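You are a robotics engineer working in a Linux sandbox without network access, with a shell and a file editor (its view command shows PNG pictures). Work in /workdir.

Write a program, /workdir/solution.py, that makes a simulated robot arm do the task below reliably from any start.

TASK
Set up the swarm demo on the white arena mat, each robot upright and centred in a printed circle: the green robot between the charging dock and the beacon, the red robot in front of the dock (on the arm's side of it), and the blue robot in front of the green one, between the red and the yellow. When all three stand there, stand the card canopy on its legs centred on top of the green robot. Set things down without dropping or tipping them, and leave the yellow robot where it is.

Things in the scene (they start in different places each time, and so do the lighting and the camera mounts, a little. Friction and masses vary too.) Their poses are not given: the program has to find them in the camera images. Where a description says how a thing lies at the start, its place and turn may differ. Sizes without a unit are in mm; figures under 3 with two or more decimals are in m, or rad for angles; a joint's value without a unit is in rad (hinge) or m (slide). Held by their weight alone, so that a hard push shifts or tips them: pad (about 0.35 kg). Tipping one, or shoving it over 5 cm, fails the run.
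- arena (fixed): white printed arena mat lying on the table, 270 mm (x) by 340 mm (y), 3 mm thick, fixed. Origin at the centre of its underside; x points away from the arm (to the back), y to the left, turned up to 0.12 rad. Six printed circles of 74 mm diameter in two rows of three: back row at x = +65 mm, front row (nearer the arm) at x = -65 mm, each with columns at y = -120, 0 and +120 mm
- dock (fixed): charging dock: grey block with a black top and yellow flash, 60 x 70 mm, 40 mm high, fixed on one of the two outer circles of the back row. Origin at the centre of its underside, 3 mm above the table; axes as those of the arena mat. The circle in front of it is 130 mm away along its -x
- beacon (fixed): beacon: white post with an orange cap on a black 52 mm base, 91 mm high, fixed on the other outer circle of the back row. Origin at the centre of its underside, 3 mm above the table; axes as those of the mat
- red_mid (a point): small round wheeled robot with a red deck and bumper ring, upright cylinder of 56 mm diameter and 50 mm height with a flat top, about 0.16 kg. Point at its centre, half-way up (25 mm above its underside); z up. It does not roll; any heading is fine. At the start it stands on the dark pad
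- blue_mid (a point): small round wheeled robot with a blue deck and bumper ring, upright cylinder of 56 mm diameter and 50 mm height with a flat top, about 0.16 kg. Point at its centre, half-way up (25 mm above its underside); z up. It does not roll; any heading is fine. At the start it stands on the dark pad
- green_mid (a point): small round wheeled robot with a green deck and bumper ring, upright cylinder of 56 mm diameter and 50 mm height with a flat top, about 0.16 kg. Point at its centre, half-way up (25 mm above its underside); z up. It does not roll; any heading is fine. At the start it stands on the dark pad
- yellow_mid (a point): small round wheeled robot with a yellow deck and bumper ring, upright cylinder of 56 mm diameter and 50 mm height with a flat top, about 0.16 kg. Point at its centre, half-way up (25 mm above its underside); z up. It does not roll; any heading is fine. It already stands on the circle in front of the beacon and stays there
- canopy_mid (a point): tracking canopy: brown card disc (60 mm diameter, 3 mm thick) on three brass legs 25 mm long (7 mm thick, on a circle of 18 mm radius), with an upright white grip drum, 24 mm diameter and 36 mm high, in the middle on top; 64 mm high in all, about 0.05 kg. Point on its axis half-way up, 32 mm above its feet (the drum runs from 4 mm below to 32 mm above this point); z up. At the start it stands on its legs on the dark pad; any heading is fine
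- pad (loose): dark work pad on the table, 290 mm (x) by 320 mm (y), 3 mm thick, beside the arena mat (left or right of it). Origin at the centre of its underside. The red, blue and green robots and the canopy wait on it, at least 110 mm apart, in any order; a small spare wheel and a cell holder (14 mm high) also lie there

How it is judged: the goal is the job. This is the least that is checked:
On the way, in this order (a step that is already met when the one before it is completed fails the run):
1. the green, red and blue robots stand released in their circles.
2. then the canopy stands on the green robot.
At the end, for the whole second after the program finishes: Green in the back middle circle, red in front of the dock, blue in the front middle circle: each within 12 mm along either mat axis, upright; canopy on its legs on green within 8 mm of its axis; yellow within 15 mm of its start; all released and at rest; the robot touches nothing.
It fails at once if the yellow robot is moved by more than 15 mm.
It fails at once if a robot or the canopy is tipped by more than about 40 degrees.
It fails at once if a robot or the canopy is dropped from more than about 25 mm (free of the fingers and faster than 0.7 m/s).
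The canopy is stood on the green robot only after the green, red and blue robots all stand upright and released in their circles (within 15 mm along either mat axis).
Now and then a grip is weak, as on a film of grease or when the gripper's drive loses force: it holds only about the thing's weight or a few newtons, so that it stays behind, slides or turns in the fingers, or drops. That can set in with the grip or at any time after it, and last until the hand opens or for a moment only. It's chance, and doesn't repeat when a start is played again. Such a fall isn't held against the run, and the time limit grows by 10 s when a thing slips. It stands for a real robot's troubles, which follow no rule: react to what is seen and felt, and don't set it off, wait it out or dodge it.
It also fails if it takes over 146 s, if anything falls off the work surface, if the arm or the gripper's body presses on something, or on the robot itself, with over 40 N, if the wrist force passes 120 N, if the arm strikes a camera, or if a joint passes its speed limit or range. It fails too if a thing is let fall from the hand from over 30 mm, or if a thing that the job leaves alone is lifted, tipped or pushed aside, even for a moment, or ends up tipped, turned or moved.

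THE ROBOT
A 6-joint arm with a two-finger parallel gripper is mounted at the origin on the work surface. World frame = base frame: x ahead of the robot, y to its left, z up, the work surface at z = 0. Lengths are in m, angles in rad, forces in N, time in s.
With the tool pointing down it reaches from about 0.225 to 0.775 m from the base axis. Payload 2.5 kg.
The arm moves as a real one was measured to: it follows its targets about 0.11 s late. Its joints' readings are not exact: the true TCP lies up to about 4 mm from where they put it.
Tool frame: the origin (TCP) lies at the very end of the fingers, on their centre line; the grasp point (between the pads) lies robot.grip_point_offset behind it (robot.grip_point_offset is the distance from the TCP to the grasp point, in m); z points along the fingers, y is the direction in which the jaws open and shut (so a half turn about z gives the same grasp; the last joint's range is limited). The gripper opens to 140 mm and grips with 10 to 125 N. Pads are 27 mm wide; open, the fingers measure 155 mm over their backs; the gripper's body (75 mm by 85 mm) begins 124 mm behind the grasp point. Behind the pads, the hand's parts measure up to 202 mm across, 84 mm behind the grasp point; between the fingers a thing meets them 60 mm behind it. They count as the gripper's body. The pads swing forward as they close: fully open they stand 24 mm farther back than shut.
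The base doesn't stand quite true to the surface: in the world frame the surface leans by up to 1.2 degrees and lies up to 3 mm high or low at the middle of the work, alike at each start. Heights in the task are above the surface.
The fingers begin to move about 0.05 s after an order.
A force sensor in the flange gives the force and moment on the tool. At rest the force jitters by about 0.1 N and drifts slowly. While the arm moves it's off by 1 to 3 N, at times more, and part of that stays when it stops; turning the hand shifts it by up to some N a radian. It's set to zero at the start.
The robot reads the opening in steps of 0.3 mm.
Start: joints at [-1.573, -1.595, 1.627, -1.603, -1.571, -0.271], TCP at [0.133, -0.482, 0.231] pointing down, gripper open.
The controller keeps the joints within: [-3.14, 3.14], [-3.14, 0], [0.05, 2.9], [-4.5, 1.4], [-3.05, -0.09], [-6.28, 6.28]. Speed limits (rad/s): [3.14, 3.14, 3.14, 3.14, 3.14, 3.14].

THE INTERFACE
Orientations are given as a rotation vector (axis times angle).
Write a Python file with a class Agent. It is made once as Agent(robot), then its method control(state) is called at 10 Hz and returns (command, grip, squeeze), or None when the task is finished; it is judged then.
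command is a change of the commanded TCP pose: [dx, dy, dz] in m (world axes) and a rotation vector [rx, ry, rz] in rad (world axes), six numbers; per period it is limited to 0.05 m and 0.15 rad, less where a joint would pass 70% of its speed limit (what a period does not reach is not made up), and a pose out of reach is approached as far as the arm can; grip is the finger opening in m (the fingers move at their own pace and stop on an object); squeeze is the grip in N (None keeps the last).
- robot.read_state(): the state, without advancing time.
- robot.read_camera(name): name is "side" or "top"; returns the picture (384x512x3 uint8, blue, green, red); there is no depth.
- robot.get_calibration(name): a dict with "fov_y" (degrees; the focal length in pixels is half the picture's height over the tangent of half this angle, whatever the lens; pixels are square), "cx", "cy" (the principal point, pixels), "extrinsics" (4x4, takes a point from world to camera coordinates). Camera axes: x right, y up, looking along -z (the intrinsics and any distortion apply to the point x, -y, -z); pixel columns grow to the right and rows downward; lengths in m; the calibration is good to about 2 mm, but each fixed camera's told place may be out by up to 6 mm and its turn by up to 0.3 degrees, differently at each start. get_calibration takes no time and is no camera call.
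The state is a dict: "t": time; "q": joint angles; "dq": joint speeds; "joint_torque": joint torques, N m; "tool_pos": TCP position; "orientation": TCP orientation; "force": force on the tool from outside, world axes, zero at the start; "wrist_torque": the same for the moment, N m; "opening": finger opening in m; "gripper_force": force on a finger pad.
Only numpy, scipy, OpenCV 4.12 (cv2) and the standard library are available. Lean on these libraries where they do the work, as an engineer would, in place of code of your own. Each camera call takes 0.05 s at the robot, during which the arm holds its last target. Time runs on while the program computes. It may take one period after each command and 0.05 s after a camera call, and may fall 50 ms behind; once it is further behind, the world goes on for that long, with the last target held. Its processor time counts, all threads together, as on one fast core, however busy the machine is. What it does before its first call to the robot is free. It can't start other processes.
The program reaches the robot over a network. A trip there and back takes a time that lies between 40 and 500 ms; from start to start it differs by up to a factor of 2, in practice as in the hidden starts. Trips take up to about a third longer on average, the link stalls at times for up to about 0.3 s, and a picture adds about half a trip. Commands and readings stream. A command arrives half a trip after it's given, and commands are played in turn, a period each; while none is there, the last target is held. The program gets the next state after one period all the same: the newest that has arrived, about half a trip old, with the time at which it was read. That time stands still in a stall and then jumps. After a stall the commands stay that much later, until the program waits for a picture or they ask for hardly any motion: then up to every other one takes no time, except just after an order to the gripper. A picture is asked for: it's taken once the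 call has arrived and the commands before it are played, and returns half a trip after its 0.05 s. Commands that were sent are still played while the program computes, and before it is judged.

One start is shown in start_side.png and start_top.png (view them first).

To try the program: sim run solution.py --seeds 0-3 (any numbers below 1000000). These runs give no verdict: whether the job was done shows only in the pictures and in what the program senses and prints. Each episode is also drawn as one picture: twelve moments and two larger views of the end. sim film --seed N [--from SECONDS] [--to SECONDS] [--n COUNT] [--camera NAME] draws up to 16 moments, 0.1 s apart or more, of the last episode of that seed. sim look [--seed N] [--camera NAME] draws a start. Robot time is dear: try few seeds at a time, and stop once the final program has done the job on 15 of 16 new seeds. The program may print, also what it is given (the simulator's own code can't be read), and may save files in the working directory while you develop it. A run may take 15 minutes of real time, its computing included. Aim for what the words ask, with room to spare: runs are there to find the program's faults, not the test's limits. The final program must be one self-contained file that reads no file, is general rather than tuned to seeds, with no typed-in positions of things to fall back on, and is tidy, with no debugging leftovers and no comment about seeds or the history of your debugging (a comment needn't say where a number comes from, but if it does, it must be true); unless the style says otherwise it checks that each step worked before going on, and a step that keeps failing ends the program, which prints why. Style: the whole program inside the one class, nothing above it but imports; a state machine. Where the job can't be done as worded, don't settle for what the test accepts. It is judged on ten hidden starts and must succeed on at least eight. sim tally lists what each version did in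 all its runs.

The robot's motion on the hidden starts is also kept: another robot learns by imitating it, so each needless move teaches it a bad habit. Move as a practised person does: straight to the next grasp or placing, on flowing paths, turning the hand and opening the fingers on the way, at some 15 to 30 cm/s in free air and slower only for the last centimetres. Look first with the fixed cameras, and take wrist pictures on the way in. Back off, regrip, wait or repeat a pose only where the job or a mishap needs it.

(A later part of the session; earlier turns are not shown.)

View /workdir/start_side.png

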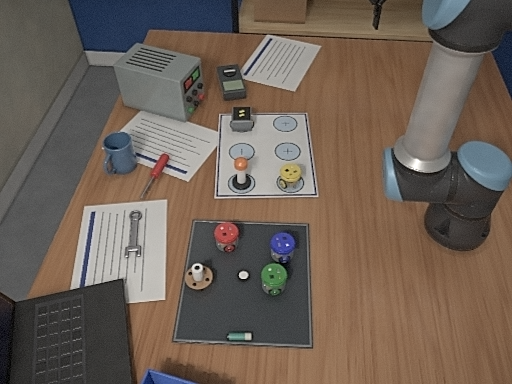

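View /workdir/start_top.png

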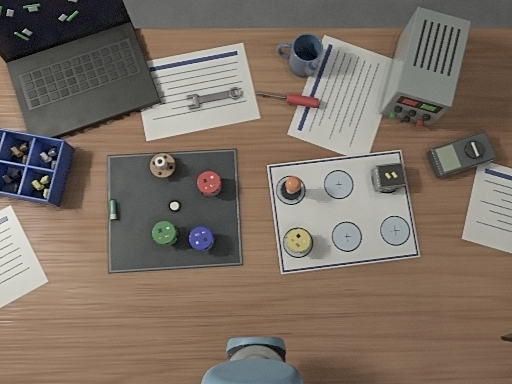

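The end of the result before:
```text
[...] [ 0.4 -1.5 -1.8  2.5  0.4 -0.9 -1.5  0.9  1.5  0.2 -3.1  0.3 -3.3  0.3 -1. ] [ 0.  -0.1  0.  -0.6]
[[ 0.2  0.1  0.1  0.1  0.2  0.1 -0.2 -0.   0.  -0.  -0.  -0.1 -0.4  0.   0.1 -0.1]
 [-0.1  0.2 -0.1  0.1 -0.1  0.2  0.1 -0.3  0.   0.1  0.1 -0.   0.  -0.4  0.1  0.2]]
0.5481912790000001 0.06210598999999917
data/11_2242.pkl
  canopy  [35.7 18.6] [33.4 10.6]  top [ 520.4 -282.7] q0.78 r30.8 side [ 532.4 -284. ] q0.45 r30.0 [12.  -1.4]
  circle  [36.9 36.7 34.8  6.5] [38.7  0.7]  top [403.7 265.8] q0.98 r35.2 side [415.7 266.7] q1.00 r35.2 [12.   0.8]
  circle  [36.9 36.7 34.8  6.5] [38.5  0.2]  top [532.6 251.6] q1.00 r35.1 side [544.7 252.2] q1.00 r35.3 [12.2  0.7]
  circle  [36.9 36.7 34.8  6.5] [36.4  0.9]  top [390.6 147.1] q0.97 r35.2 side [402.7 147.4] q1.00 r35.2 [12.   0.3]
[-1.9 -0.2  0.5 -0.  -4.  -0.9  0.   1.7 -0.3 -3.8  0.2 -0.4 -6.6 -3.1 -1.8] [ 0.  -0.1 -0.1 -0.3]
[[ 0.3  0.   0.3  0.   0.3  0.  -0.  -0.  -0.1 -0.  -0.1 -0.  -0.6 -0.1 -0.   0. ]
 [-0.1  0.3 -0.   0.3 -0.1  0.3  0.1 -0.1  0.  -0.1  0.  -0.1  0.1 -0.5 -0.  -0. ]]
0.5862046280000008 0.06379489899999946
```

```bash
cd /workdir; cat > solution.py <<'E'
from collections import deque

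import cv2
import numpy as np
from scipy.interpolate import BPoly
from scipy.ndimage import gaussian_filter1d
from scipy.optimize import least_squares
from scipy.spatial.transform import Rotation


class Agent:
    """Stands three robots in their circles, then the canopy on the green one.

    A state machine; self.phase is the method of the current state:

        start -> choose -> reach -> close -> carry -> lower -> release -> choose ...
              -> withdraw -> inspect -> done

    A lost grip or a failed check leads through back_off -> survey to choose.
    Positions are in the table frame: the world frame, leaned and raised onto the
    surface as the two cameras see it. Lengths in m, forces in N, angles in rad.
    """

    PERIOD = 0.1
    CAMERAS = ("top", "side")
    ROBOTS = ("green", "red", "blue")
    JOBS = ROBOTS + ("canopy",)

    # Sizes of the things.
    FLOOR = 0.003                       # thickness of the mat and of the pad
    ROBOT_HEIGHT, CANOPY_HEIGHT = 0.050, 0.064
    ROW, COLUMN = 0.130, 0.120          # spacing of the printed circles

    # Vision. A rim is (radius as seen, height of its top edge, depth of its coloured band).
    RIMS = {**dict.fromkeys(ROBOTS + ("yellow",), (0.027, 0.050, 0.010)),
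            "canopy": (0.030, 0.028, 0.002), "circle": (0.0355, 0.0, 0.0)}
    WORKSPACE = ((0.2, -0.52), (0.8, 0.52))
    CELL = 0.002                        # resolution of the plan views
    MIN_SCORE, MIN_RIM = 10, 0.4        # least likeness, least share of a rim that must be seen

    # Handling, per thing: width where gripped, fingertip height over its underside,
    # and the largest accepted placing error.
    WIDTH = {**dict.fromkeys(ROBOTS, 0.056), "canopy": 0.024}
    TIP_HEIGHT = {**dict.fromkeys(ROBOTS, 0.020), "canopy": 0.037}
    TOLERANCE = {**dict.fromkeys(ROBOTS, 0.007), "canopy": 0.005}
    FINGER_GAP = 0.016                  # room on each side between open finger and thing
    SQUEEZE = 20.0
    TOUCH, BUMP = 3.0, 10.0
    HOVER = 0.005                       # the set-down is felt for this far each side of its expected height
    SPEED, CREEP, ACCEL = 0.28, 0.02, 0.8
    MAX_TRIES = 4

    def __init__(self, robot):
        cv2.setNumThreads(1)
        self.robot = robot
        self.told = {name: robot.get_calibration(name) for name in self.CAMERAS}
        self.set_geometry(np.zeros(15))
        self.at = {}                    # thing -> where it was last seen
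        self.circles = {}               # robot -> centre of its circle
        self.fixtures = []              # (centre, radius, height) of dock and beacon
        self.stacked = False            # the canopy stands on the green robot
        self.bias = np.zeros(2)         # arm's coordinates minus cameras' coordinates
        self.hold = np.zeros(2)         # commanded TCP minus the held thing as seen
        self.tries = dict.fromkeys(self.JOBS, 0)
        self.item = None
        self.looks = 0
        self.path = deque()
        self.state = self.pos = self.rot = self.home = self.grip = self.jaw = None
        self.rest_force = 0.0
        self.phase, self.ticks = self.start, 0

    def control(self, state):
        self.state = state
        if self.pos is None:
            self.pos = self.home = np.array(state["tool_pos"])
            self.rot = Rotation.from_rotvec(state["orientation"])
            self.grip = state["opening"]
        self.ticks += 1
        phase = self.phase
        while (phase := phase()) is not None:
            self.phase, self.ticks = phase, 0
        if self.phase == self.done:
            return None
        pos, rot = self.path.popleft() if self.path else (self.pos, self.rot)
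        command = np.concatenate([pos - self.pos, (rot * self.rot.inv()).as_rotvec()])
        self.pos, self.rot = pos, rot
        return command, self.grip, self.SQUEEZE

    # ---- States. Each returns the next state, or None to stay for another period. ----

    def start(self):
        """Find the circles and all things, and bring the two cameras into agreement."""
        missing = self.read_scene(self.take_pictures(self.CAMERAS))
        if missing is None:
            return self.choose
        self.looks += 1
        return self.fail(f"cannot find the {missing}") if self.looks >= self.MAX_TRIES else None

    def choose(self):
        """Set out for the first thing that is not in its place."""
        self.item = next((k for k in self.JOBS if not self.in_place(k)), None)
        if self.item is None:
            self.plan_line(self.pos + [0, 0, 0.07])
            return self.inspect
        if self.stacked and not self.in_place("green"):
            return self.fail("the green robot is out of its circle under the canopy")
        self.tries[self.item] += 1
        if self.tries[self.item] > self.MAX_TRIES:
            return self.fail(f"{self.item} is not in place after {self.MAX_TRIES} tries")
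        self.jaw = self.jaw_direction()
        goal = self.tcp_for(self.at[self.item] + self.bias, self.base(self.item))
        self.plan_arch(goal, carrying=False)
        return self.reach

    def reach(self):
        """Come down round the thing, setting the fingers once they are clear of the last one."""
        if self.ticks == 0:
            self.rest_force = self.state["force"][2]
        if self.height(self.pos) > self.FLOOR + self.ROBOT_HEIGHT + self.base(self.item):
            self.grip = self.WIDTH[self.item] + 2 * self.FINGER_GAP
        if self.state["force"][2] - self.rest_force > self.BUMP:
            return self.mishap(f"the fingers bumped on the way to {self.item}")
        return None if self.path else self.close

    def close(self):
        """Grip, check the width, and see where in the hand the thing sits."""
        self.grip = 0.0
        error = self.state["opening"] - self.WIDTH[self.item]
        if self.lost() or self.ticks > 25:
            return self.mishap(f"no proper grip on {self.item}")
        if error > 0.003 or self.state["gripper_force"] < 0.5:
            return None
        tcp = self.to_table(self.pos)[:2]
        seen = self.track(self.take_pictures(["side"]), self.item, self.at[self.item])
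        if seen is not None:
            self.at[self.item] = seen
            self.bias += self.jaw * (self.jaw @ (tcp - seen - self.bias))
        self.hold = self.bias if seen is None else tcp - seen
        target, base = self.target(self.item)
        self.plan_arch(self.tcp_for(target + self.hold, base + self.HOVER), carrying=True)
        return self.carry

    def carry(self):
        """Take the thing to just above its place."""
        if self.lost():
            return self.mishap(f"{self.item} slipped from the fingers")
        if self.ticks == 0 or len(self.path) > 4:
            self.rest_force = self.state["force"][2]
        return None if self.path and not self.touching(self.BUMP) else self.lower

    def lower(self):
        """Creep down until the thing is felt to stand."""
        self.path.clear()
        if self.lost():
            return self.mishap(f"{self.item} slipped from the fingers")
        if self.touching(self.TOUCH):
            self.path.append((np.array([*self.pos[:2], self.state["tool_pos"][2]]), self.rot))
            return self.release
        lowest = self.FLOOR + self.target(self.item)[1] + self.TIP_HEIGHT[self.item] - 1.6 * self.HOVER
        if self.height(self.pos) > lowest:
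            self.path.append((self.pos - [0, 0, self.CREEP * self.PERIOD], self.rot))
        elif self.arrived():
            return self.release
        return None

    def release(self):
        """Let go, and check in the side view that the thing stands in its place."""
        self.grip = self.WIDTH[self.item] + 2 * self.FINGER_GAP
        if self.state["opening"] < self.WIDTH[self.item] + 0.004:
            return self.fail("the fingers do not open") if self.ticks > 30 else None
        if self.item == "canopy":
            self.stacked = True
        target, _ = self.target(self.item)
        seen = self.track(self.take_pictures(["side"]), self.item, target)
        self.at[self.item] = target if seen is None else seen
        if seen is None or not self.in_place(self.item):
            return self.mishap(f"{self.item} is not seen standing in its place")
        print(f"{self.item} set down {self.error(self.item) * 1e3:.1f} mm from its mark")
        return self.choose

    def inspect(self):
        """With the hand clear, check the whole set-up."""
        if self.path:
            return None
        views = self.take_pictures(["side"])
        for kind in ("red", "blue", "canopy"):
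            seen = self.track(views, kind, self.at[kind])
            if seen is None:
                return self.mishap(f"{kind} is not seen in the last check")
            self.at[kind] = seen
        if not all(self.in_place(k) for k in self.JOBS):
            return self.choose
        print("done:", ", ".join(f"{k} {self.error(k) * 1e3:.1f} mm" for k in self.JOBS))
        return self.done

    def back_off(self):
        """Open the hand and raise it clear of everything."""
        if self.ticks == 0:
            self.grip = self.WIDTH[self.item or "canopy"] + 2 * self.FINGER_GAP
            self.looks = 0
            self.plan_line(self.pos + [0, 0, max(0.14 - self.height(self.pos), 0.02)])
        return None if self.path else self.survey

    def survey(self):
        """Find all things afresh; if the arm hides one, move it aside and look again."""
        if self.path:
            return None
        missing = self.find_again(self.take_pictures(self.CAMERAS))
        if missing is None:
            return self.choose
        self.looks += 1
        if self.looks >= 3:
            return self.fail(f"{missing} is not seen standing upright anywhere")
        if self.looks == 1:
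            self.plan_line(self.home)
        return None

    def done(self):
        return None

    def mishap(self, what):
        print(f"t={self.state['t']:.1f} s: {what}; looking again")
        self.path.clear()
        return self.back_off

    def fail(self, why):
        print(f"giving up: {why}")
        return self.done

    # ---- The job and what the arm feels ----

    def base(self, kind):
        """Height over the floor of what the thing stands on."""
        return self.ROBOT_HEIGHT if kind == "canopy" and self.stacked else 0.0

    def target(self, kind):
        if kind == "canopy":
            return self.at["green"], self.ROBOT_HEIGHT
        return self.circles[kind], 0.0

    def error(self, kind):
        return np.linalg.norm(self.at[kind] - self.target(kind)[0])

    def in_place(self, kind):
        return self.error(kind) < self.TOLERANCE[kind]

    def lost(self):
        return self.state["opening"] < self.WIDTH[self.item] - 0.008

    def touching(self, force):
        return self.state["force"][2] - self.rest_force > force

    def arrived(self):
        return abs(self.state["tool_pos"][2] - self.pos[2]) < 0.001

    # ---- Motion ----

    def to_table(self, pos):
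        return (pos - self.table[:3, 3]) @ self.table[:3, :3]

    def height(self, pos):
        return self.to_table(pos)[..., 2]

    def tcp_for(self, xy, base):
        """World position of the TCP that holds the current thing standing at xy on base."""
        return self.table[:3] @ [*xy, self.FLOOR + base + self.TIP_HEIGHT[self.item], 1]

    def obstacles(self, without=None):
        """(centre, radius, height) of all that stands on the table."""
        things = [(xy, 0.030, self.base(k) + (self.CANOPY_HEIGHT if k == "canopy" else self.ROBOT_HEIGHT))
                  for k, xy in self.at.items() if k != without]
        return things + self.fixtures

    def jaw_direction(self):
        """Across the side camera's view, unless a neighbour is in the fingers' way."""
        sight = np.mean(list(self.circles.values()), axis=0) - self.eye["side"][:2]
        turns = np.radians(sorted(range(-90, 91, 15), key=abs))
        angles = np.arctan2(sight[0], -sight[1]) + turns
        jaws = np.column_stack([np.cos(angles), np.sin(angles)])
        span = (self.WIDTH[self.item] / 2 + self.FINGER_GAP) * np.stack([jaws, -jaws])
        room = np.full(len(jaws), 0.025)
        for centre, radius, height in self.obstacles(without=self.item):
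            if height > self.base(self.item) + 0.001:
                gap = np.linalg.norm(self.at[self.item] + span - centre, axis=2).min(axis=0) - radius
                room = np.minimum(room, gap)
        return jaws[room.argmax()]

    def plan_arch(self, goal, carrying):
        """Up, over and straight down to goal in one curve, as low as the things below allow."""
        u = np.linspace(0, 1, 300)
        hang = self.TIP_HEIGHT[self.item] if carrying else 0.0
        reach = 0.05 if carrying else 0.064
        for top in max(goal[2], min(self.pos[2], goal[2] + 0.05)) + np.arange(0.04, 0.2, 0.005):
            leave, enter = [*self.pos[:2], max(top, self.pos[2])], [*goal[:2], top]
            knots = np.array([self.pos, leave, leave, enter, enter, goal])
            curve = BPoly(knots[:, None], [0, 1])(u)
            local = self.to_table(curve)
            aside = np.linalg.norm(curve[:, None, :2] - knots[[0, -1], :2], axis=2).min(axis=1)
            spare = local[:, 2] - hang - self.FLOOR - np.minimum(aside, 0.02)
            if all(np.all(spare[(aside > 0.006) & (np.linalg.norm(local[:, :2] - centre, axis=1) < radius + reach)] > height)
                   for centre, radius, height in self.obstacles(without=self.item if carrying else None)):
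                break
        x, y = self.jaw
        down = Rotation.from_matrix([[y, -x, 0], [-x, -y, 0], [0, 0, -1]])
        self.follow(curve, down, self.CREEP if carrying else 0.0)

    def plan_line(self, goal):
        self.follow(np.linspace(self.pos, goal, 100), self.rot, 0.0)

    def follow(self, curve, rot, end_speed):
        """Time a curve, easing in and out, and queue one pose per period."""
        s = np.append(0, np.cumsum(np.linalg.norm(np.diff(curve, axis=0), axis=1) + 1e-9))
        left = s[-1] - s
        speed = np.minimum.reduce([np.full_like(s, self.SPEED), np.sqrt(2 * self.ACCEL * s),
                                   np.sqrt(end_speed ** 2 + 2 * self.ACCEL * left), self.CREEP + 4 * left])
        time = np.append(0, np.cumsum(2 * np.diff(s) / (speed[1:] + speed[:-1])))
        turn = (rot * self.rot.inv()).as_rotvec()
        count = int(np.ceil(max(time[-1] / self.PERIOD, np.linalg.norm(turn) / 0.05)))
        share = np.arange(1, count + 1) / count
        points = np.column_stack([np.interp(share * time[-1], time, axis) for axis in curve.T])
        turned = (1 - np.cos(np.pi * np.clip((share - 0.1) / 0.6, 0, 1))) / 2
        self.path = deque((p, Rotation.from_rotvec(k * turn) * self.rot) for p, k in zip(points, turned))

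    # ---- Reading the scene ----

    def take_pictures(self, names):
        return {name: self.robot.read_camera(name).astype(np.float32) for name in names}

    def read_scene(self, views):
        """Locate everything at the start. Returns the name of what is missing, or None."""
        marks = {}
        for kind in ("circle", "yellow") + self.JOBS:
            wanted = 3 if kind == "circle" else 1
            found = self.detect("top", views["top"], kind, 0.0, self.WORKSPACE, wanted + 2)[:wanted]
            if len(found) < wanted:
                return kind
            marks[kind] = found
        yellow = marks["yellow"][0]
        blue, green, red = sorted(marks["circle"], key=lambda xy: np.linalg.norm(xy - yellow))
        if np.abs(self.spacing_error(np.array([green, red, blue]))).max() > 0.008:
            return "pattern of free circles"
        pairs = []
        for kind, xy in [("circle", c) for c in (green, red, blue)] + [(k, marks[k][0]) for k in self.JOBS]:
            pairs.append((kind, xy, self.track({"side": views["side"]}, kind, xy)))
        green, red, blue, *things = self.adjust_cameras(pairs)
        self.circles = dict(zip(self.ROBOTS, (green, red, blue)))
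        self.at = dict(zip(self.JOBS, things), yellow=yellow)
        self.fixtures = [(green + red - blue, 0.046, 0.040), (green - red + blue, 0.026, 0.091)]
        return None

    def find_again(self, views):
        """Update the things' places after a mishap. Returns what is missing, or None."""
        for kind in self.JOBS:
            seen = self.track(views, kind, self.at[kind])
            if seen is None and kind == "canopy":
                self.stacked = False
            if kind == "green" and self.stacked:
                continue
            for name, image in views.items():
                if seen is None:
                    seen = next(iter(self.detect(name, image, kind, 0.0, self.WORKSPACE, 3)), None)
            if seen is None:
                return kind
            self.at[kind] = seen
        return None

    def track(self, views, kind, near):
        """Where the thing stands within a few centimetres of near, or None."""
        for name, image in views.items():
            for xy in self.detect(name, image, kind, self.base(kind), (near - 0.07, near + 0.07), 1):
                if np.linalg.norm(xy - near) < 0.03:
                    return xy
        return None

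    def detect(self, name, image, kind, base, area, count):
        """Centres of up to count things of a kind within area, the most convincing first."""
        corner = np.asarray(area[0])
        score = self.likeness(name, image, kind, base, corner, area[1] - corner)
        found = []
        for _ in range(count):
            _, peak, _, cell = cv2.minMaxLoc(score)
            if peak < self.MIN_SCORE:
                break
            cv2.circle(score, cell, int(0.05 / self.CELL), 0, -1)
            xy, share = self.fit_rim(name, image, kind, base, corner + self.CELL * np.array(cell))
            if share >= self.MIN_RIM:
                found.append((peak * share, xy))
        return [xy for _, xy in sorted(found, key=lambda f: -f[0])]

    def likeness(self, name, image, kind, base, corner, extent):
        """Plan-view map of how much each place looks like the centre of such a thing."""
        def plan_view(height):
            P = self.projection[name]
            H = np.column_stack([P[:, :2] * self.CELL, P @ [*corner, self.FLOOR + base + height, 1]])
            return cv2.warpPerspective(image, H, tuple((extent / self.CELL).astype(int)),
                                       flags=cv2.INTER_LINEAR | cv2.WARP_INVERSE_MAP)

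        def ring(inner, outer):
            n = int(outer / self.CELL)
            distance = np.hypot(*np.mgrid[-n:n + 1, -n:n + 1]) * self.CELL
            return ((distance >= inner) & (distance <= outer)).astype(np.uint8)

        def mean(values, inner, outer):
            return cv2.filter2D(values, -1, ring(inner, outer) / np.float32(ring(inner, outer).sum()))

        radius, height, band = self.RIMS[kind]
        view = plan_view(height - band / 2)
        tint = self.tint(view, kind)
        if kind == "circle":            # pale blue inside a dark line
            cool = np.clip(view[..., 0] - view[..., 2], -8, 15)
            line = mean(tint, 0.035, 0.038) - np.maximum(mean(tint, 0, 0.032), mean(tint, 0.040, 0.044))
            return np.minimum(line, 2 * (mean(cool, 0, 0.033) - mean(cool, 0.040, 0.048)))
        if kind == "canopy":            # brown disc under a white drum with a dark dot
            drum = plan_view(self.CANOPY_HEIGHT)[..., 0]
            dot = cv2.dilate(cv2.erode(drum, ring(0.008, 0.0095)) - drum, np.ones((3, 3)))
            return np.minimum(mean(tint, 0.016, 0.028), dot / 2)
        tint = np.minimum(tint, 30)
        return mean(tint, 0, radius) - mean(tint, radius + 0.006, radius + 0.016)

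    @staticmethod
    def tint(pixels, kind):
        """How strongly each pixel has the thing's colour (for a circle, its dark line)."""
        b, g, r = np.moveaxis(pixels, -1, 0)
        if kind == "red":
            value = r - g - 1.5 * np.abs(g - b)
        elif kind == "green":
            value = g - np.maximum(r, b)
        elif kind == "blue":
            value = b - np.maximum(r, g) - np.maximum(g - r, 0)
        elif kind == "yellow":
            value = np.minimum(r, g) - b - 0.7 * np.abs(r - g)
        elif kind == "canopy":
            value = r - b - 1.5 * np.abs(r - 2 * g + b)
        else:
            value = 255 - g
        return np.maximum(value, 0)

    def fit_rim(self, name, image, kind, base, xy):
        """Refine a centre from edges along rays. Returns it and the share of rays that fit."""
        radius, height, band = self.RIMS[kind]
        angles = np.linspace(0, 2 * np.pi, 60, endpoint=False)
        rays = np.column_stack([np.cos(angles), np.sin(angles)])
        for search in (0.009, 0.006):
            steps = np.arange(-search, search, 0.0005)
            facing = rays @ (self.eye[name][:2] - xy) > 0       # here the band's lower edge shows
            points = np.empty((len(rays), len(steps), 3))
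            points[..., :2] = xy + rays[:, None] * (radius + steps[:, None])
            points[..., 2] = (self.FLOOR + base + height - band * facing)[:, None]
            pixels = cv2.remap(image, self.project(name, points).astype(np.float32), None, cv2.INTER_LINEAR)
            edge = -gaussian_filter1d(self.tint(pixels, kind), 3, order=2 if kind == "circle" else 1, mode="nearest")
            strong = edge.max(axis=1) >= 0.35 * np.percentile(edge.max(axis=1), 80)
            # Unknowns in mm: shift of the centre and, held near zero by the last row, of the radius.
            A = np.vstack([np.column_stack([rays, np.ones(len(rays))])[strong], [0, 0, 2]])
            b = np.append(1e3 * steps[edge.argmax(axis=1)][strong], 0)
            fit = least_squares(lambda x: A @ x - b, np.zeros(3), jac=lambda x: A.copy(), loss="cauchy", ftol=1e-4)
            xy = xy + fit.x[:2] / 1e3
        return xy, np.sum(np.abs(fit.fun[:-1]) < 1.5) / len(rays)

    # ---- Camera geometry ----

    def set_geometry(self, x):
        """x: turn and shift of each camera from its told pose, then lean and rise of the table."""
        def pose(rotvec, shift):
            T = np.eye(4)
            T[:3, :3], T[:3, 3] = cv2.Rodrigues(np.array(rotvec))[0], shift
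            return T

        self.table = pose([x[12], x[13], 0], [0, 0, x[14]])
        self.projection, self.eye = {}, {}
        for name, (turn, shift) in zip(self.CAMERAS, x[:12].reshape(2, 2, 3)):
            told = self.told[name]
            focal = 384 / 2 / np.tan(np.radians(told["fov_y"]) / 2)
            K = np.array([[focal, 0, -told["cx"]], [0, -focal, -told["cy"]], [0, 0, -1]])
            E = pose(turn, shift) @ told["extrinsics"] @ self.table
            self.projection[name] = K @ E[:3]
            self.eye[name] = -E[:3, :3].T @ E[:3, 3]

    def project(self, name, points):
        p = points @ self.projection[name][:, :3].T + self.projection[name][:, 3]
        return p[..., :2] / p[..., 2:]

    def spacing_error(self, circles):
        """How far the green, red and blue circles are from their printed spacing."""
        spacing = np.linalg.norm(circles[[0, 1, 0]] - circles[[2, 2, 1]], axis=1)
        return spacing - [self.ROW, self.COLUMN, np.hypot(self.ROW, self.COLUMN)]

    def adjust_cameras(self, pairs):
        """Bundle-adjust cameras, table and centres. Returns the centres.

        pairs: (kind, centre by the top camera, centre by the side camera or None), circles first.
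        """
        z = np.array([self.FLOOR + self.RIMS[kind][1] - self.RIMS[kind][2] / 2 for kind, _, _ in pairs])
        top = np.array([a for _, a, _ in pairs])
        side = np.array([a if b is None else b for _, a, b in pairs])
        weight = {"top": 1 / 0.3, "side": np.array([[b is not None] for _, _, b in pairs]) / 0.3}
        pixels = {name: self.project(name, np.column_stack([xy, z])) for name, xy in zip(self.CAMERAS, (top, side))}
        spread = np.array(([0.002] * 3 + [0.003] * 3) * 2 + [0.012, 0.012, 0.006])

        def residuals(x):
            self.set_geometry(x[:15] * spread)
            xy = x[15:].reshape(-1, 2)
            level = self.table[2] @ [*xy.mean(axis=0), 0, 1]
            seen = [weight[n] * (self.project(n, np.column_stack([xy, z])) - pixels[n]) for n in self.CAMERAS]
            return np.concatenate([x[:15], [level / 0.002], self.spacing_error(xy) / 0.0005, np.ravel(seen)])

        fit = least_squares(residuals, np.append(np.zeros(15), top), method="lm", ftol=1e-4)
        self.set_geometry(fit.x[:15] * spread)
        return fit.x[15:].reshape(-1, 2)
E
cat > devtail.py <<'E'


import pickle, os, time
_Base = Agent
class Agent(_Base):
    def __init__(s, robot):
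        s.log=[]; s.pics=[]
        super().__init__(robot)
    def take_pictures(s, names):
        v=super().take_pictures(names)
        s.pics.append((s.state['t'], s.phase.__name__, s.item, {k:i.astype(np.uint8) for k,i in v.items()}, dict(s.at), s.stacked))
        return v
    def control(s, st):
        r=super().control(st)
        s.log.append(dict(st, phase=s.phase.__name__, item=s.item, cmd=s.pos.copy(), grip=s.grip, hold=s.hold.copy(), bias=s.bias.copy()))
        if r is None or s.ticks==0:
            if not hasattr(s,'fn'): s.fn=f'/workdir/logs/{int(time.time())}_{os.getpid()}.pkl'; print(s.fn)
        if r is None or (s.ticks==0 and s.phase.__name__ in ('back_off','reach')):
            pickle.dump(dict(log=s.log,pics=s.pics,told=s.told,proj=s.projection,eye=s.eye,table=s.table,circles=s.circles),open(s.fn,'wb'))
        return r
E
mkdir -p logs; cat solution.py devtail.py > dev.py; sim run dev.py --seeds 0-1; ls pics logs
```

```text
seed 0: ran (30.39 s, 0.12 s of it while the program computed)
  peaks (forces smoothed over 0.04 s; joint_speed as a share of its limit): {'wrist_N': 49.1, 'joint_speed': 0.22}
  printed:
    /workdir/logs/1799216054_2644.pkl
    green set down 2.4 mm from its mark
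    red set down 1.6 mm from its mark
    blue set down 3.1 mm from its mark
    canopy set down 3.3 mm from its mark
    done: green 2.4 mm, red 1.5 mm, blue 3.0 mm, canopy 2.9 mm
seed 1: ran (29.54 s, 0.11 s of it while the program computed)
  peaks (forces smoothed over 0.04 s; joint_speed as a share of its limit): {'wrist_N': 49.02, 'joint_speed': 0.26}
  printed:
    /workdir/logs/1799216053_2646.pkl
    green set down 0.8 mm from its mark
    red set down 2.7 mm from its mark
    blue set down 3.8 mm from its mark
    canopy set down 0.7 mm from its mark
    done: green 0.8 mm, red 2.0 mm, blue 3.3 mm, canopy 0.3 mm
seed 0 drawn, picture: /workdir/pics/film_14_0.png
seed 1 drawn, picture: /workdir/pics/film_14_1.png
2 run
logs:
1799216053_2646.pkl
1799216054_2644.pkl

pics:
film_14_0.png
film_14_1.png
```

View /workdir/pics/film_14_0.png

```bash
cd /workdir; cat > pl.py <<'E'
import pickle,sys,numpy as np
np.set_printoptions(precision=1,suppress=True,linewidth=200,floatmode='fixed')
d=pickle.load(open(sys.argv[1],'rb')); a,b=map(float,sys.argv[2:4]); ph=sys.argv[4:] 
for l in d['log']:
    if a<=l['t']<=b and (not ph or l['phase'] in ph): print(f"{l['t']:.2f} {l['phase']:8s}{str(l['item']):7s}",l['cmd']*1e3,(l['tool_pos']-l['cmd'])*1e3,'F',l['force'],f"op {l['opening']*1e3:.1f} gf {l['gripper_force']:.1f}",l['hold']*1e3)
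E
python3 pl.py logs/1799216054_2644.pkl 0 9.5; python3 pl.py logs/1799216054_2644.pkl 9.5 99 lower release;python3 pl.py logs/1799216053_2646.pkl 0 99 lower release
```

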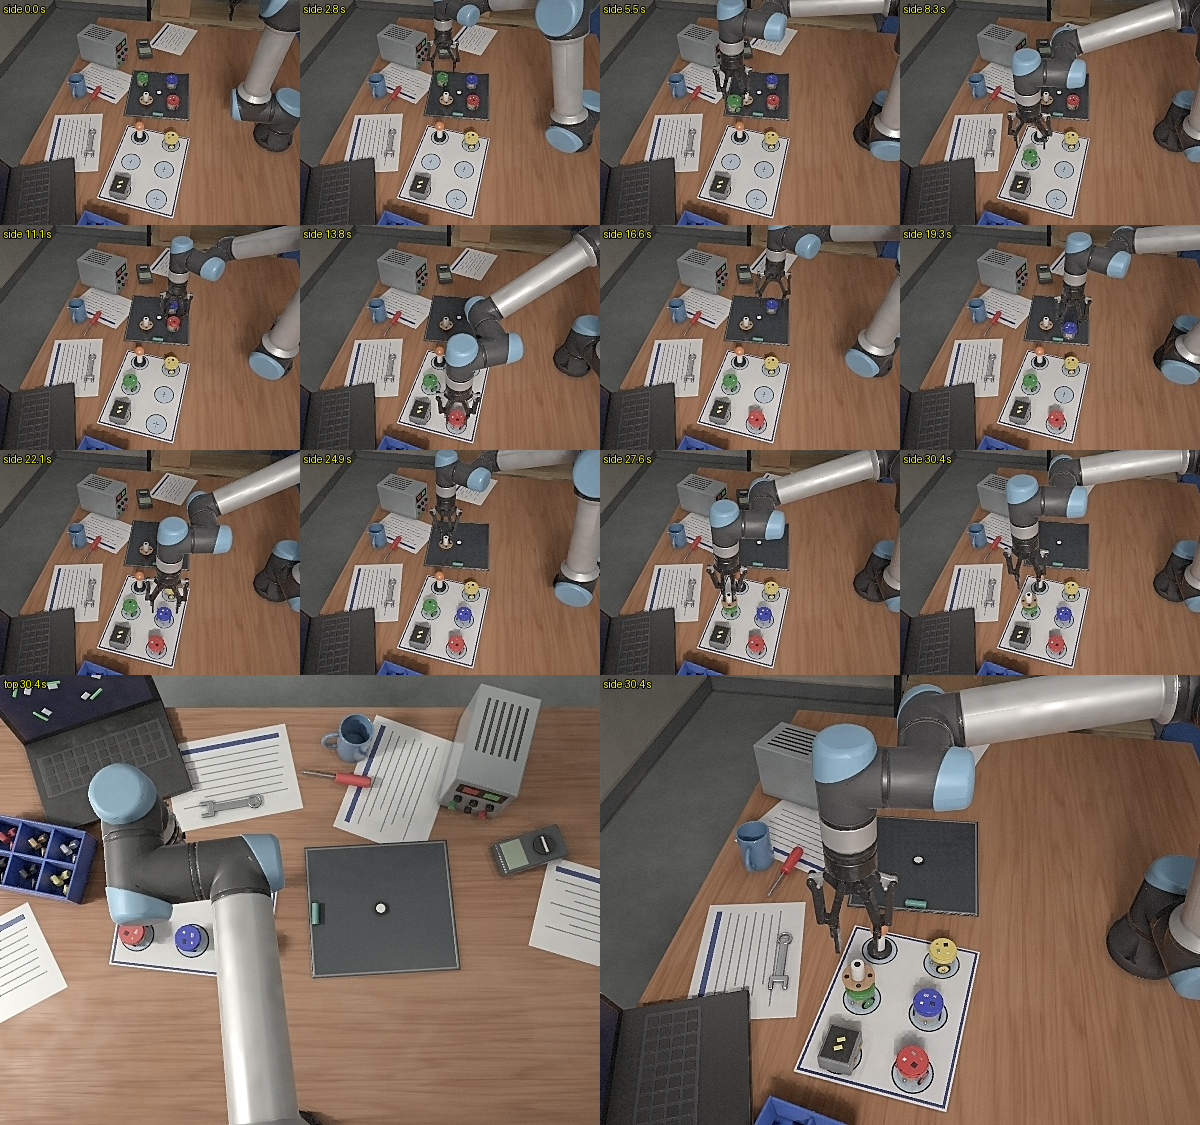

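```text
0.00 reach   green   [ 136.0 -480.3  230.3] [-3.3 -1.7  0.9] F [0.0 0.0 0.0] op 140.0 gf 0.0 [0.0 0.0]
0.53 reach   green   [ 145.8 -475.1  227.7] [-13.0  -6.9   3.5] F [-0.0 -0.1 -0.2] op 140.0 gf 0.0 [0.0 0.0]
0.62 reach   green   [ 162.1 -466.5  223.4] [-28.3 -15.1   7.5] F [-0.6 -0.3 -0.6] op 126.1 gf 0.0 [0.0 0.0]
0.72 reach   green   [ 184.4 -454.6  217.4] [-45.7 -24.4  12.2] F [-1.3 -0.8 -0.8] op 101.0 gf 0.0 [0.0 0.0]
0.82 reach   green   [ 207.8 -442.2  211.1] [-58.3 -31.2  15.6] F [-1.7 -0.6  0.4] op 88.1 gf 0.0 [0.0 0.0]
0.93 reach   green   [ 231.2 -429.7  204.7] [-64.5 -34.6  17.5] F [-0.9 -0.8 -1.1] op 88.1 gf 0.0 [0.0 0.0]
1.02 reach   green   [ 254.5 -417.3  198.3] [-66.1 -35.6  18.1] F [ 1.6  0.8 -0.2] op 88.1 gf 0.0 [0.0 0.0]
1.12 reach   green   [ 277.9 -404.8  191.7] [-66.3 -35.7  18.3] F [-0.5  0.6 -0.2] op 88.1 gf 0.0 [0.0 0.0]
1.23 reach   green   [ 301.2 -392.4  185.2] [-67.6 -36.4  18.9] F [-0.0 -0.5 -0.1] op 88.1 gf 0.0 [0.0 0.0]
1.32 reach   green   [ 324.6 -380.0  178.5] [-68.1 -36.7  19.3] F [-1.4 -0.0 -0.4] op 88.1 gf 0.0 [0.0 0.0]
1.43 reach   green   [ 347.9 -367.6  171.6] [-68.2 -36.7  19.6] F [-0.0 -0.1 -1.5] op 88.1 gf 0.0 [0.0 0.0]
1.52 reach   green   [ 371.1 -355.2  164.7] [-68.1 -36.7  20.0] F [-1.0  0.4  0.6] op 88.1 gf 0.0 [0.0 0.0]
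1.62 reach   green   [ 394.4 -342.9  157.5] [-68.0 -36.7  20.5] F [0.2 1.0 1.0] op 88.1 gf 0.0 [0.0 0.0]
1.73 reach   green   [ 417.5 -330.5  150.2] [-67.9 -36.6  21.0] F [ 0.4  1.0 -0.9] op 88.1 gf 0.0 [0.0 0.0]
1.82 reach   green   [ 440.6 -318.2  142.5] [-67.7 -36.5  21.7] F [0.3 0.0 0.2] op 88.1 gf 0.0 [0.0 0.0]
1.93 reach   green   [ 463.6 -306.0  134.4] [-67.5 -36.4  22.6] F [ 1.7  0.4 -0.4] op 88.1 gf 0.0 [0.0 0.0]
2.02 reach   green   [ 486.4 -293.9  125.8] [-67.2 -36.2  23.9] F [ 1.0  0.5 -1.1] op 88.1 gf 0.0 [0.0 0.0]
2.12 reach   green   [ 509.0 -281.9  116.4] [-66.7 -36.0  25.6] F [-0.9  0.1 -0.4] op 88.1 gf 0.0 [0.0 0.0]
2.23 reach   green   [ 531.1 -270.1  105.7] [-65.9 -35.5  28.2] F [-0.9 -0.6  0.3] op 88.1 gf 0.0 [0.0 0.0]
2.33 reach   green   [ 552.3 -258.8   92.8] [-64.2 -34.7  32.4] F [0.5 0.4 0.2] op 88.1 gf 0.0 [0.0 0.0]
2.42 reach   green   [ 570.6 -249.1   75.9] [-60.0 -32.4  39.7] F [ 0.2 -0.1 -0.6] op 88.1 gf 0.0 [0.0 0.0]
2.52 reach   green   [ 579.8 -244.2   58.7] [-47.2 -25.6  45.9] F [-0.7 -0.6  0.5] op 88.1 gf 0.0 [0.0 0.0]
2.62 reach   green   [ 582.5 -242.7   45.4] [-29.2 -16.1  45.7] F [ 0.8 -0.7  0.1] op 88.1 gf 0.0 [0.0 0.0]
2.73 reach   green   [ 583.2 -242.4   36.2] [-13.5  -7.5  38.5] F [ 1.6  0.9 -1.5] op 88.1 gf 0.0 [0.0 0.0]
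2.83 reach   green   [ 583.3 -242.3   29.9] [-4.8 -2.4 28.4] F [0.8 0.5 0.0] op 88.1 gf 0.0 [0.0 0.0]
2.92 reach   green   [ 583.4 -242.3   25.6] [-1.4 -0.6 19.7] F [ 2.0  0.0 -0.9] op 88.1 gf 0.0 [0.0 0.0]
3.02 reach   green   [ 583.4 -242.3   22.9] [-0.4 -0.1 13.3] F [ 0.7 -0.6  0.0] op 88.1 gf 0.0 [0.0 0.0]
3.12 reach   green   [ 583.4 -242.3   21.7] [-0.2  0.0  8.2] F [ 0.9 -0.0 -0.9] op 88.1 gf 0.0 [0.0 0.0]
3.23 close   green   [ 583.4 -242.3   21.7] [-0.1  0.0  4.0] F [ 0.6 -0.8  0.3] op 88.1 gf 0.0 [0.0 0.0]
3.33 close   green   [ 583.4 -242.3   21.7] [-0.1  0.0  1.4] F [ 0.7 -0.4 -0.1] op 88.1 gf 0.0 [0.0 0.0]
3.42 close   green   [ 583.4 -242.3   21.7] [-0.0  0.0  0.2] F [ 0.2 -0.3 -0.2] op 75.9 gf 0.0 [0.0 0.0]
3.52 carry   green   [ 583.4 -242.3   25.5] [ 0.1 -0.1 -3.7] F [ 0.4 -0.4 -0.1] op 54.9 gf 20.4 [-1.4  0.3]
3.82 carry   green   [ 583.4 -242.2   36.7] [  0.1  -0.1 -14.8] F [0.0 0.4 2.1] op 54.9 gf 20.6 [-1.4  0.3]
3.92 carry   green   [ 583.3 -241.7   55.4] [ -0.2  -0.4 -32.7] F [ 0.0  0.4 -3.1] op 54.9 gf 20.3 [-1.4  0.3]
4.02 carry   green   [ 583.1 -238.6   80.8] [ -0.1  -3.4 -52.9] F [-0.3  1.3 -2.9] op 54.9 gf 20.3 [-1.4  0.3]
4.12 carry   green   [ 582.4 -228.6  105.9] [  0.6 -13.3 -65.5] F [ 1.3 -1.3 -3.3] op 54.9 gf 20.3 [-1.4  0.3]
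4.22 carry   green   [ 581.2 -209.8  125.0] [  1.9 -31.0 -65.1] F [ 1.5 -1.2 -2.4] op 54.9 gf 20.3 [-1.4  0.3]
4.32 carry   green   [ 579.6 -185.8  137.5] [  3.4 -50.3 -53.1] F [ 0.3 -0.5 -2.7] op 54.9 gf 20.3 [-1.4  0.3]
4.42 carry   green   [ 577.8 -160.0  145.5] [  4.6 -64.5 -37.7] F [-0.4 -0.4 -1.6] op 54.9 gf 20.3 [-1.4  0.3]
4.52 carry   green   [ 576.0 -133.5  150.8] [  5.2 -71.8 -25.0] F [ 0.6 -0.9 -2.1] op 54.9 gf 20.4 [-1.4  0.3]
4.62 carry   green   [ 574.2 -106.7  154.5] [  5.3 -74.8 -16.6] F [ 0.0 -1.1 -1.9] op 54.9 gf 20.4 [-1.4  0.3]
4.72 carry   green   [572.4 -79.8 156.9] [  5.4 -75.9 -11.1] F [ 0.3 -1.1 -1.6] op 54.9 gf 20.4 [-1.4  0.3]
4.82 carry   green   [570.6 -52.8 158.3] [  5.5 -77.9  -7.5] F [ 0.9 -1.1 -2.6] op 54.9 gf 20.3 [-1.4  0.3]
4.92 carry   green   [568.8 -25.7 159.0] [  5.6 -78.8  -4.7] F [ 1.5 -0.3 -1.6] op 54.9 gf 20.3 [-1.4  0.3]
5.02 carry   green   [566.9   1.3 158.9] [  5.6 -79.0  -2.2] F [ 1.1 -1.0 -2.3] op 54.9 gf 20.3 [-1.4  0.3]
5.12 carry   green   [565.1  28.3 158.1] [  5.6 -79.1   0.0] F [-0.6 -0.5 -2.6] op 54.9 gf 20.3 [-1.4  0.3]
5.22 carry   green   [563.3  55.3 156.4] [  5.6 -79.1   2.3] F [ 1.8 -1.5 -1.5] op 54.9 gf 20.3 [-1.4  0.3]
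5.32 carry   green   [561.5  82.2 153.7] [  5.6 -78.9   4.9] F [ 1.0 -0.5 -4.0] op 54.9 gf 20.3 [-1.4  0.3]
5.42 carry   green   [559.7 108.9 149.6] [  5.6 -78.7   8.0] F [-0.3  0.1 -3.4] op 54.9 gf 20.3 [-1.4  0.3]
5.52 carry   green   [557.9 135.3 143.6] [  5.5 -78.1  12.3] F [-0.4 -1.7 -0.5] op 54.9 gf 20.3 [-1.4  0.3]
5.62 carry   green   [556.2 160.7 134.3] [  5.4 -76.6  18.7] F [-0.4  0.2 -1.5] op 54.9 gf 20.3 [-1.4  0.3]
5.72 carry   green   [554.7 183.3 119.6] [  5.2 -72.6  29.0] F [ 1.5 -1.6 -1.2] op 54.9 gf 20.3 [-1.4  0.3]
5.82 carry   green   [553.6 198.7  97.7] [  4.5 -61.8  44.6] F [ 0.6 -0.8 -1.2] op 54.9 gf 20.3 [-1.4  0.3]
5.92 carry   green   [553.2 204.7  74.4] [  3.3 -42.9  57.8] F [ 1.3 -1.1 -0.7] op 54.9 gf 20.3 [-1.4  0.3]
6.02 carry   green   [553.1 206.1  57.9] [  2.1 -23.0  58.8] F [ 0.2  1.2 -0.5] op 54.9 gf 20.4 [-1.4  0.3]
6.12 carry   green   [553.1 206.4  46.7] [ 0.9 -9.0 48.8] F [ 0.1  1.2 -1.7] op 54.9 gf 20.3 [-1.4  0.3]
6.22 carry   green   [553.1 206.5  39.1] [ 0.1 -2.7 35.0] F [ 0.3 -1.5 -2.3] op 54.9 gf 20.3 [-1.4  0.3]
6.32 carry   green   [553.1 206.5  34.0] [-0.3 -0.7 23.9] F [-0.5 -0.3 -1.8] op 54.9 gf 20.3 [-1.4  0.3]
6.42 carry   green   [553.1 206.5  30.4] [-0.3 -0.2 16.2] F [-0.7  0.0 -2.9] op 54.9 gf 20.3 [-1.4  0.3]
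6.52 carry   green   [553.1 206.5  28.0] [-0.3 -0.1 11.0] F [-0.3 -0.7 -2.6] op 54.9 gf 20.3 [-1.4  0.3]
6.62 lower   green   [553.1 206.5  26.0] [-0.2 -0.0  7.8] F [ 0.2  0.5 -1.9] op 54.9 gf 20.3 [-1.4  0.3]
6.72 lower   green   [553.1 206.5  24.0] [-0.2 -0.0  6.3] F [ 0.6  0.1 -2.0] op 54.9 gf 20.3 [-1.4  0.3]
6.82 lower   green   [553.1 206.5  22.0] [-0.2 -0.0  5.7] F [ 0.2  0.2 -2.5] op 54.9 gf 20.3 [-1.4  0.3]
6.92 lower   green   [553.1 206.5  20.0] [-0.2 -0.0  5.7] F [-0.3  0.4 -1.5] op 54.9 gf 20.3 [-1.4  0.3]
7.02 lower   green   [553.1 206.5  18.0] [-0.2 -0.0  5.7] F [-0.0  0.0 -2.1] op 54.9 gf 20.3 [-1.4  0.3]
7.12 lower   green   [553.1 206.5  16.0] [-0.2 -0.0  5.7] F [ 0.0  0.4 -1.6] op 54.9 gf 20.3 [-1.4  0.3]
7.22 lower   green   [553.1 206.5  14.0] [-0.1 -0.0  5.7] F [ 0.3  0.7 -2.0] op 54.9 gf 20.3 [-1.4  0.3]
7.32 release green   [553.1 206.5  18.9] [0.4 0.1 0.0] F [-9.2 -1.3 31.5] op 54.9 gf 22.9 [-1.4  0.3]
7.42 release green   [553.1 206.5  18.9] [ 1.2  0.2 -0.5] F [-14.0  -2.2  44.5] op 54.9 gf 24.0 [-1.4  0.3]
7.52 reach   red     [553.1 206.5  22.8] [ 0.4  0.1 -6.0] F [ 0.7  0.2 -1.5] op 66.8 gf 0.0 [-1.4  0.3]
7.80 reach   red     [553.1 206.5  34.0] [  0.0   0.1 -15.1] F [ 1.4  0.8 -0.6] op 88.1 gf 0.0 [-1.4  0.3]
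7.90 reach   red     [552.8 205.9  52.9] [  0.1   0.6 -32.9] F [ 1.0  1.0 -0.7] op 88.1 gf 0.0 [-1.4  0.3]
8.00 reach   red     [551.3 202.3  78.4] [  1.5   4.2 -52.8] F [-0.1 -0.0 -1.0] op 88.1 gf 0.0 [-1.4  0.3]
8.10 reach   red     [546.5 190.6 102.2] [  6.3  15.6 -64.2] F [ 0.9  0.6 -0.8] op 88.1 gf 0.0 [-1.4  0.3]
8.20 reach   red     [538.1 170.5 118.2] [ 14.2  34.3 -60.5] F [-0.4  0.7 -0.7] op 88.1 gf 0.0 [-1.4  0.3]
8.30 reach   red     [528.3 147.0 127.6] [ 22.0  52.2 -45.8] F [ 1.6  0.4 -0.4] op 88.1 gf 0.0 [-1.4  0.3]
8.40 reach   red     [518.1 122.4 133.2] [ 27.0  63.6 -29.6] F [0.6 0.7 1.4] op 88.1 gf 0.0 [-1.4  0.3]
8.50 reach   red     [507.7  97.5 136.5] [ 29.1  68.5 -17.7] F [1.0 1.2 0.3] op 88.1 gf 0.0 [-1.4  0.3]
8.60 reach   red     [497.3  72.5 138.3] [ 30.4  71.6 -10.6] F [ 1.4 -0.7 -0.7] op 88.1 gf 0.0 [-1.4  0.3]
8.70 reach   red     [486.9  47.4 138.8] [30.8 72.8 -5.7] F [ 0.5 -0.6  0.7] op 88.1 gf 0.0 [-1.4  0.3]
8.80 reach   red     [476.4  22.3 138.2] [31.0 73.1 -1.7] F [ 1.5  0.6 -0.7] op 88.1 gf 0.0 [-1.4  0.3]
8.90 reach   red     [466.0  -2.8 136.4] [31.0 73.1  1.9] F [ 0.6 -1.1 -0.7] op 88.1 gf 0.0 [-1.4  0.3]
9.00 reach   red     [455.6 -27.7 132.9] [30.9 72.9  5.9] F [ 0.1 -0.9  0.9] op 88.1 gf 0.0 [-1.4  0.3]
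9.10 reach   red     [445.4 -52.2 127.0] [30.6 72.3 10.9] F [-0.1 -0.0 -0.5] op 88.1 gf 0.0 [-1.4  0.3]
9.20 reach   red     [435.7 -75.5 117.2] [30.0 70.7 18.8] F [ 0.9 -0.9 -0.5] op 88.1 gf 0.0 [-1.4  0.3]
9.30 reach   red     [427.7 -94.9 100.1] [27.7 65.2 32.0] F [ 0.5 -0.4 -0.8] op 88.1 gf 0.0 [-1.4  0.3]
9.40 reach   red     [ 423.4 -105.1   76.4] [21.9 51.1 49.3] F [-0.9 -0.5  1.3] op 88.1 gf 0.0 [-1.4  0.3]
9.50 reach   red     [ 422.3 -107.7   57.4] [13.8 31.2 57.3] F [-0.1  0.1  0.6] op 88.1 gf 0.0 [-1.4  0.3]
13.18 lower   red     [438.1 340.2  26.2] [-0.2 -0.1  8.0] F [ 0.3  0.4 -1.6] op 54.9 gf 20.2 [-1.5 -0.3]
13.28 lower   red     [438.1 340.2  24.2] [-0.2 -0.1  6.3] F [ 0.0 -1.0 -2.4] op 54.9 gf 20.2 [-1.5 -0.3]
13.38 lower   red     [438.1 340.2  22.2] [-0.2 -0.1  5.8] F [ 0.1 -0.2 -2.1] op 54.9 gf 20.2 [-1.5 -0.3]
13.48 lower   red     [438.1 340.2  20.2] [-0.1 -0.1  5.7] F [-0.8  0.6 -1.6] op 54.9 gf 20.2 [-1.5 -0.3]
13.58 lower   red     [438.1 340.2  18.2] [-0.1 -0.1  5.7] F [ 0.2  0.0 -1.6] op 54.9 gf 20.2 [-1.5 -0.3]
13.68 lower   red     [438.1 340.2  16.2] [-0.1 -0.1  5.7] F [ 0.7 -0.2 -1.7] op 54.9 gf 20.2 [-1.5 -0.3]
13.78 lower   red     [438.1 340.2  14.2] [-0.1 -0.1  5.7] F [ 0.8  0.1 -1.5] op 54.9 gf 20.2 [-1.5 -0.3]
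13.88 release red     [438.1 340.2  18.6] [0.2 0.2 0.0] F [-6.9 -3.0 25.1] op 54.9 gf 22.2 [-1.5 -0.3]
13.98 release red     [438.1 340.2  18.6] [ 1.0  0.5 -0.4] F [-11.3  -4.8  42.7] op 54.9 gf 23.4 [-1.5 -0.3]
20.54 lower   blue    [424.2 222.3  25.8] [-0.2 -0.1  7.9] F [ 0.9 -0.1 -1.1] op 54.9 gf 20.2 [-1.2  0.8]
20.64 lower   blue    [424.2 222.3  23.8] [-0.1 -0.0  6.4] F [ 1.2 -0.6 -2.0] op 54.9 gf 20.2 [-1.2  0.8]
20.74 lower   blue    [424.2 222.3  21.8] [-0.1 -0.0  5.9] F [ 0.2  0.1 -1.6] op 54.9 gf 20.2 [-1.2  0.8]
20.84 lower   blue    [424.2 222.3  19.8] [-0.1 -0.0  5.8] F [ 0.5 -0.4 -0.8] op 54.9 gf 20.2 [-1.2  0.8]
20.94 lower   blue    [424.2 222.3  17.8] [-0.1 -0.0  5.8] F [-0.0 -0.4 -1.6] op 54.9 gf 20.2 [-1.2  0.8]
21.04 lower   blue    [424.2 222.3  15.8] [-0.1 -0.0  5.8] F [ 0.0 -0.1 -1.2] op 54.9 gf 20.2 [-1.2  0.8]
21.14 lower   blue    [424.2 222.3  13.8] [-0.1 -0.0  5.8] F [ 0.3  0.3 -0.8] op 54.9 gf 20.2 [-1.2  0.8]
21.24 release blue    [424.2 222.3  18.5] [0.5 0.2 0.0] F [-12.7  -2.6  38.9] op 54.9 gf 23.2 [-1.2  0.8]
21.34 release blue    [424.2 222.3  18.5] [ 1.3  0.4 -0.9] F [-13.7  -2.2  47.0] op 54.9 gf 24.3 [-1.2  0.8]
26.61 lower   canopy  [553.8 208.6  93.0] [-0.1 -0.1  7.9] F [ 0.3 -0.3 -0.6] op 22.4 gf 19.5 [-1.1  0.3]
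26.71 lower   canopy  [553.8 208.6  91.0] [-0.1 -0.0  6.4] F [ 0.2 -0.1 -1.2] op 22.4 gf 19.5 [-1.1  0.3]
26.81 lower   canopy  [553.8 208.6  89.0] [-0.1 -0.0  5.9] F [ 0.4 -0.7 -0.8] op 22.4 gf 19.5 [-1.1  0.3]
26.91 lower   canopy  [553.8 208.6  87.0] [-0.0 -0.0  5.8] F [ 0.2  0.0 -0.9] op 22.4 gf 19.5 [-1.1  0.3]
26.92 lower   canopy  [553.8 208.6  85.0] [-0.0 -0.0  7.6] F [ 0.4 -0.3 -0.9] op 22.4 gf 19.5 [-1.1  0.3]
26.92 lower   canopy  [553.8 208.6  83.0] [-0.0 -0.0  9.6] F [ 0.4 -0.3 -0.9] op 22.4 gf 19.5 [-1.1  0.3]
27.21 lower   canopy  [553.8 208.6  81.0] [-0.1 -0.0  8.0] F [ 0.5  0.1 -1.0] op 22.4 gf 19.5 [-1.1  0.3]
27.31 lower   canopy  [553.8 208.6  81.0] [0.0 0.0 7.1] F [ 1.1 -0.2 -1.4] op 22.4 gf 19.5 [-1.1  0.3]
27.41 release canopy  [553.8 208.6  86.9] [0.4 0.1 0.0] F [-2.1 -0.3 15.9] op 22.4 gf 20.7 [-1.1  0.3]
27.51 release canopy  [553.8 208.6  86.9] [ 1.2  0.2 -0.5] F [-4.9  0.0 34.3] op 22.4 gf 22.2 [-1.1  0.3]
27.61 release canopy  [553.8 208.6  86.9] [ 2.1  0.4 -1.1] F [-9.2 -0.7 49.9] op 22.4 gf 24.1 [-1.1  0.3]
6.59 lower   green   [ 566.2 -211.6   25.6] [-0.2  0.1  6.6] F [ 0.1  0.1 -2.1] op 54.2 gf 24.7 [ 1.0 -1.0]
6.69 release green   [ 566.2 -211.6   29.0] [-0.1  0.0  0.0] F [-6.5  3.5 20.6] op 54.6 gf 26.3 [ 1.0 -1.0]
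6.79 release green   [ 566.2 -211.6   29.0] [ 0.5 -0.4 -0.4] F [-12.7   8.1  40.3] op 54.6 gf 27.8 [ 1.0 -1.0]
12.57 lower   red     [ 449.9 -344.4   26.5] [-0.1  0.2  6.6] F [-0.4  0.6 -0.9] op 54.9 gf 20.2 [ 1.0 -0.7]
12.68 lower   red     [ 449.9 -344.4   24.5] [-0.1  0.2  5.4] F [-0.3  0.8 -0.4] op 54.9 gf 20.2 [ 1.0 -0.7]
12.78 lower   red     [ 449.9 -344.4   22.5] [-0.1  0.1  5.1] F [-1.0  0.2 -1.2] op 54.9 gf 20.2 [ 1.0 -0.7]
12.88 lower   red     [ 449.9 -344.4   20.5] [-0.1  0.1  5.0] F [-0.3  0.3 -1.7] op 54.9 gf 20.2 [ 1.0 -0.7]
12.97 release red     [ 449.9 -344.4   24.4] [ 0.1 -0.3  0.0] F [-7.6  7.2 27.2] op 54.9 gf 22.4 [ 1.0 -0.7]
13.07 release red     [ 449.9 -344.4   24.4] [ 0.4 -0.8 -0.5] F [-13.6  12.9  47.4] op 54.9 gf 24.0 [ 1.0 -0.7]
19.86 lower   blue    [ 436.7 -224.3   26.2] [-0.1  0.1  6.6] F [-0.2 -0.8 -1.9] op 54.9 gf 20.5 [0.7 0.1]
19.96 lower   blue    [ 436.7 -224.3   24.2] [-0.1  0.1  5.4] F [-0.4  0.1 -1.0] op 54.9 gf 20.5 [0.7 0.1]
20.06 lower   blue    [ 436.7 -224.3   22.2] [-0.1  0.1  5.1] F [-1.4  0.1 -1.1] op 54.9 gf 20.5 [0.7 0.1]
20.16 lower   blue    [ 436.7 -224.3   20.2] [-0.1  0.1  5.1] F [-0.5  0.5 -1.1] op 54.9 gf 20.5 [0.7 0.1]
20.26 release blue    [ 436.7 -224.3   23.9] [ 0.1 -0.2  0.0] F [-11.3   8.3  32.5] op 54.9 gf 23.0 [0.7 0.1]
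20.36 release blue    [ 436.7 -224.3   23.9] [ 0.5 -0.7 -0.6] F [-14.6  10.9  45.5] op 54.9 gf 24.1 [0.7 0.1]
26.53 lower   canopy  [ 566.1 -211.0   92.6] [-0.1  0.1  6.6] F [-0.8 -0.9 -1.1] op 22.4 gf 19.5 [ 1.3 -0.1]
26.63 lower   canopy  [ 566.1 -211.0   90.6] [-0.1  0.0  5.5] F [-0.5 -0.0 -0.3] op 22.4 gf 19.5 [ 1.3 -0.1]
26.73 lower   canopy  [ 566.1 -211.0   88.6] [-0.1  0.0  5.2] F [-0.7 -0.5  0.2] op 22.4 gf 19.5 [ 1.3 -0.1]
26.83 release canopy  [ 566.1 -211.0   91.8] [ 0.0 -0.1  0.0] F [-1.9 -0.6 10.5] op 22.4 gf 20.3 [ 1.3 -0.1]
26.93 release canopy  [ 566.1 -211.0   91.8] [ 0.6 -0.6 -0.5] F [-5.7  2.2 26.7] op 22.4 gf 21.5 [ 1.3 -0.1]
```

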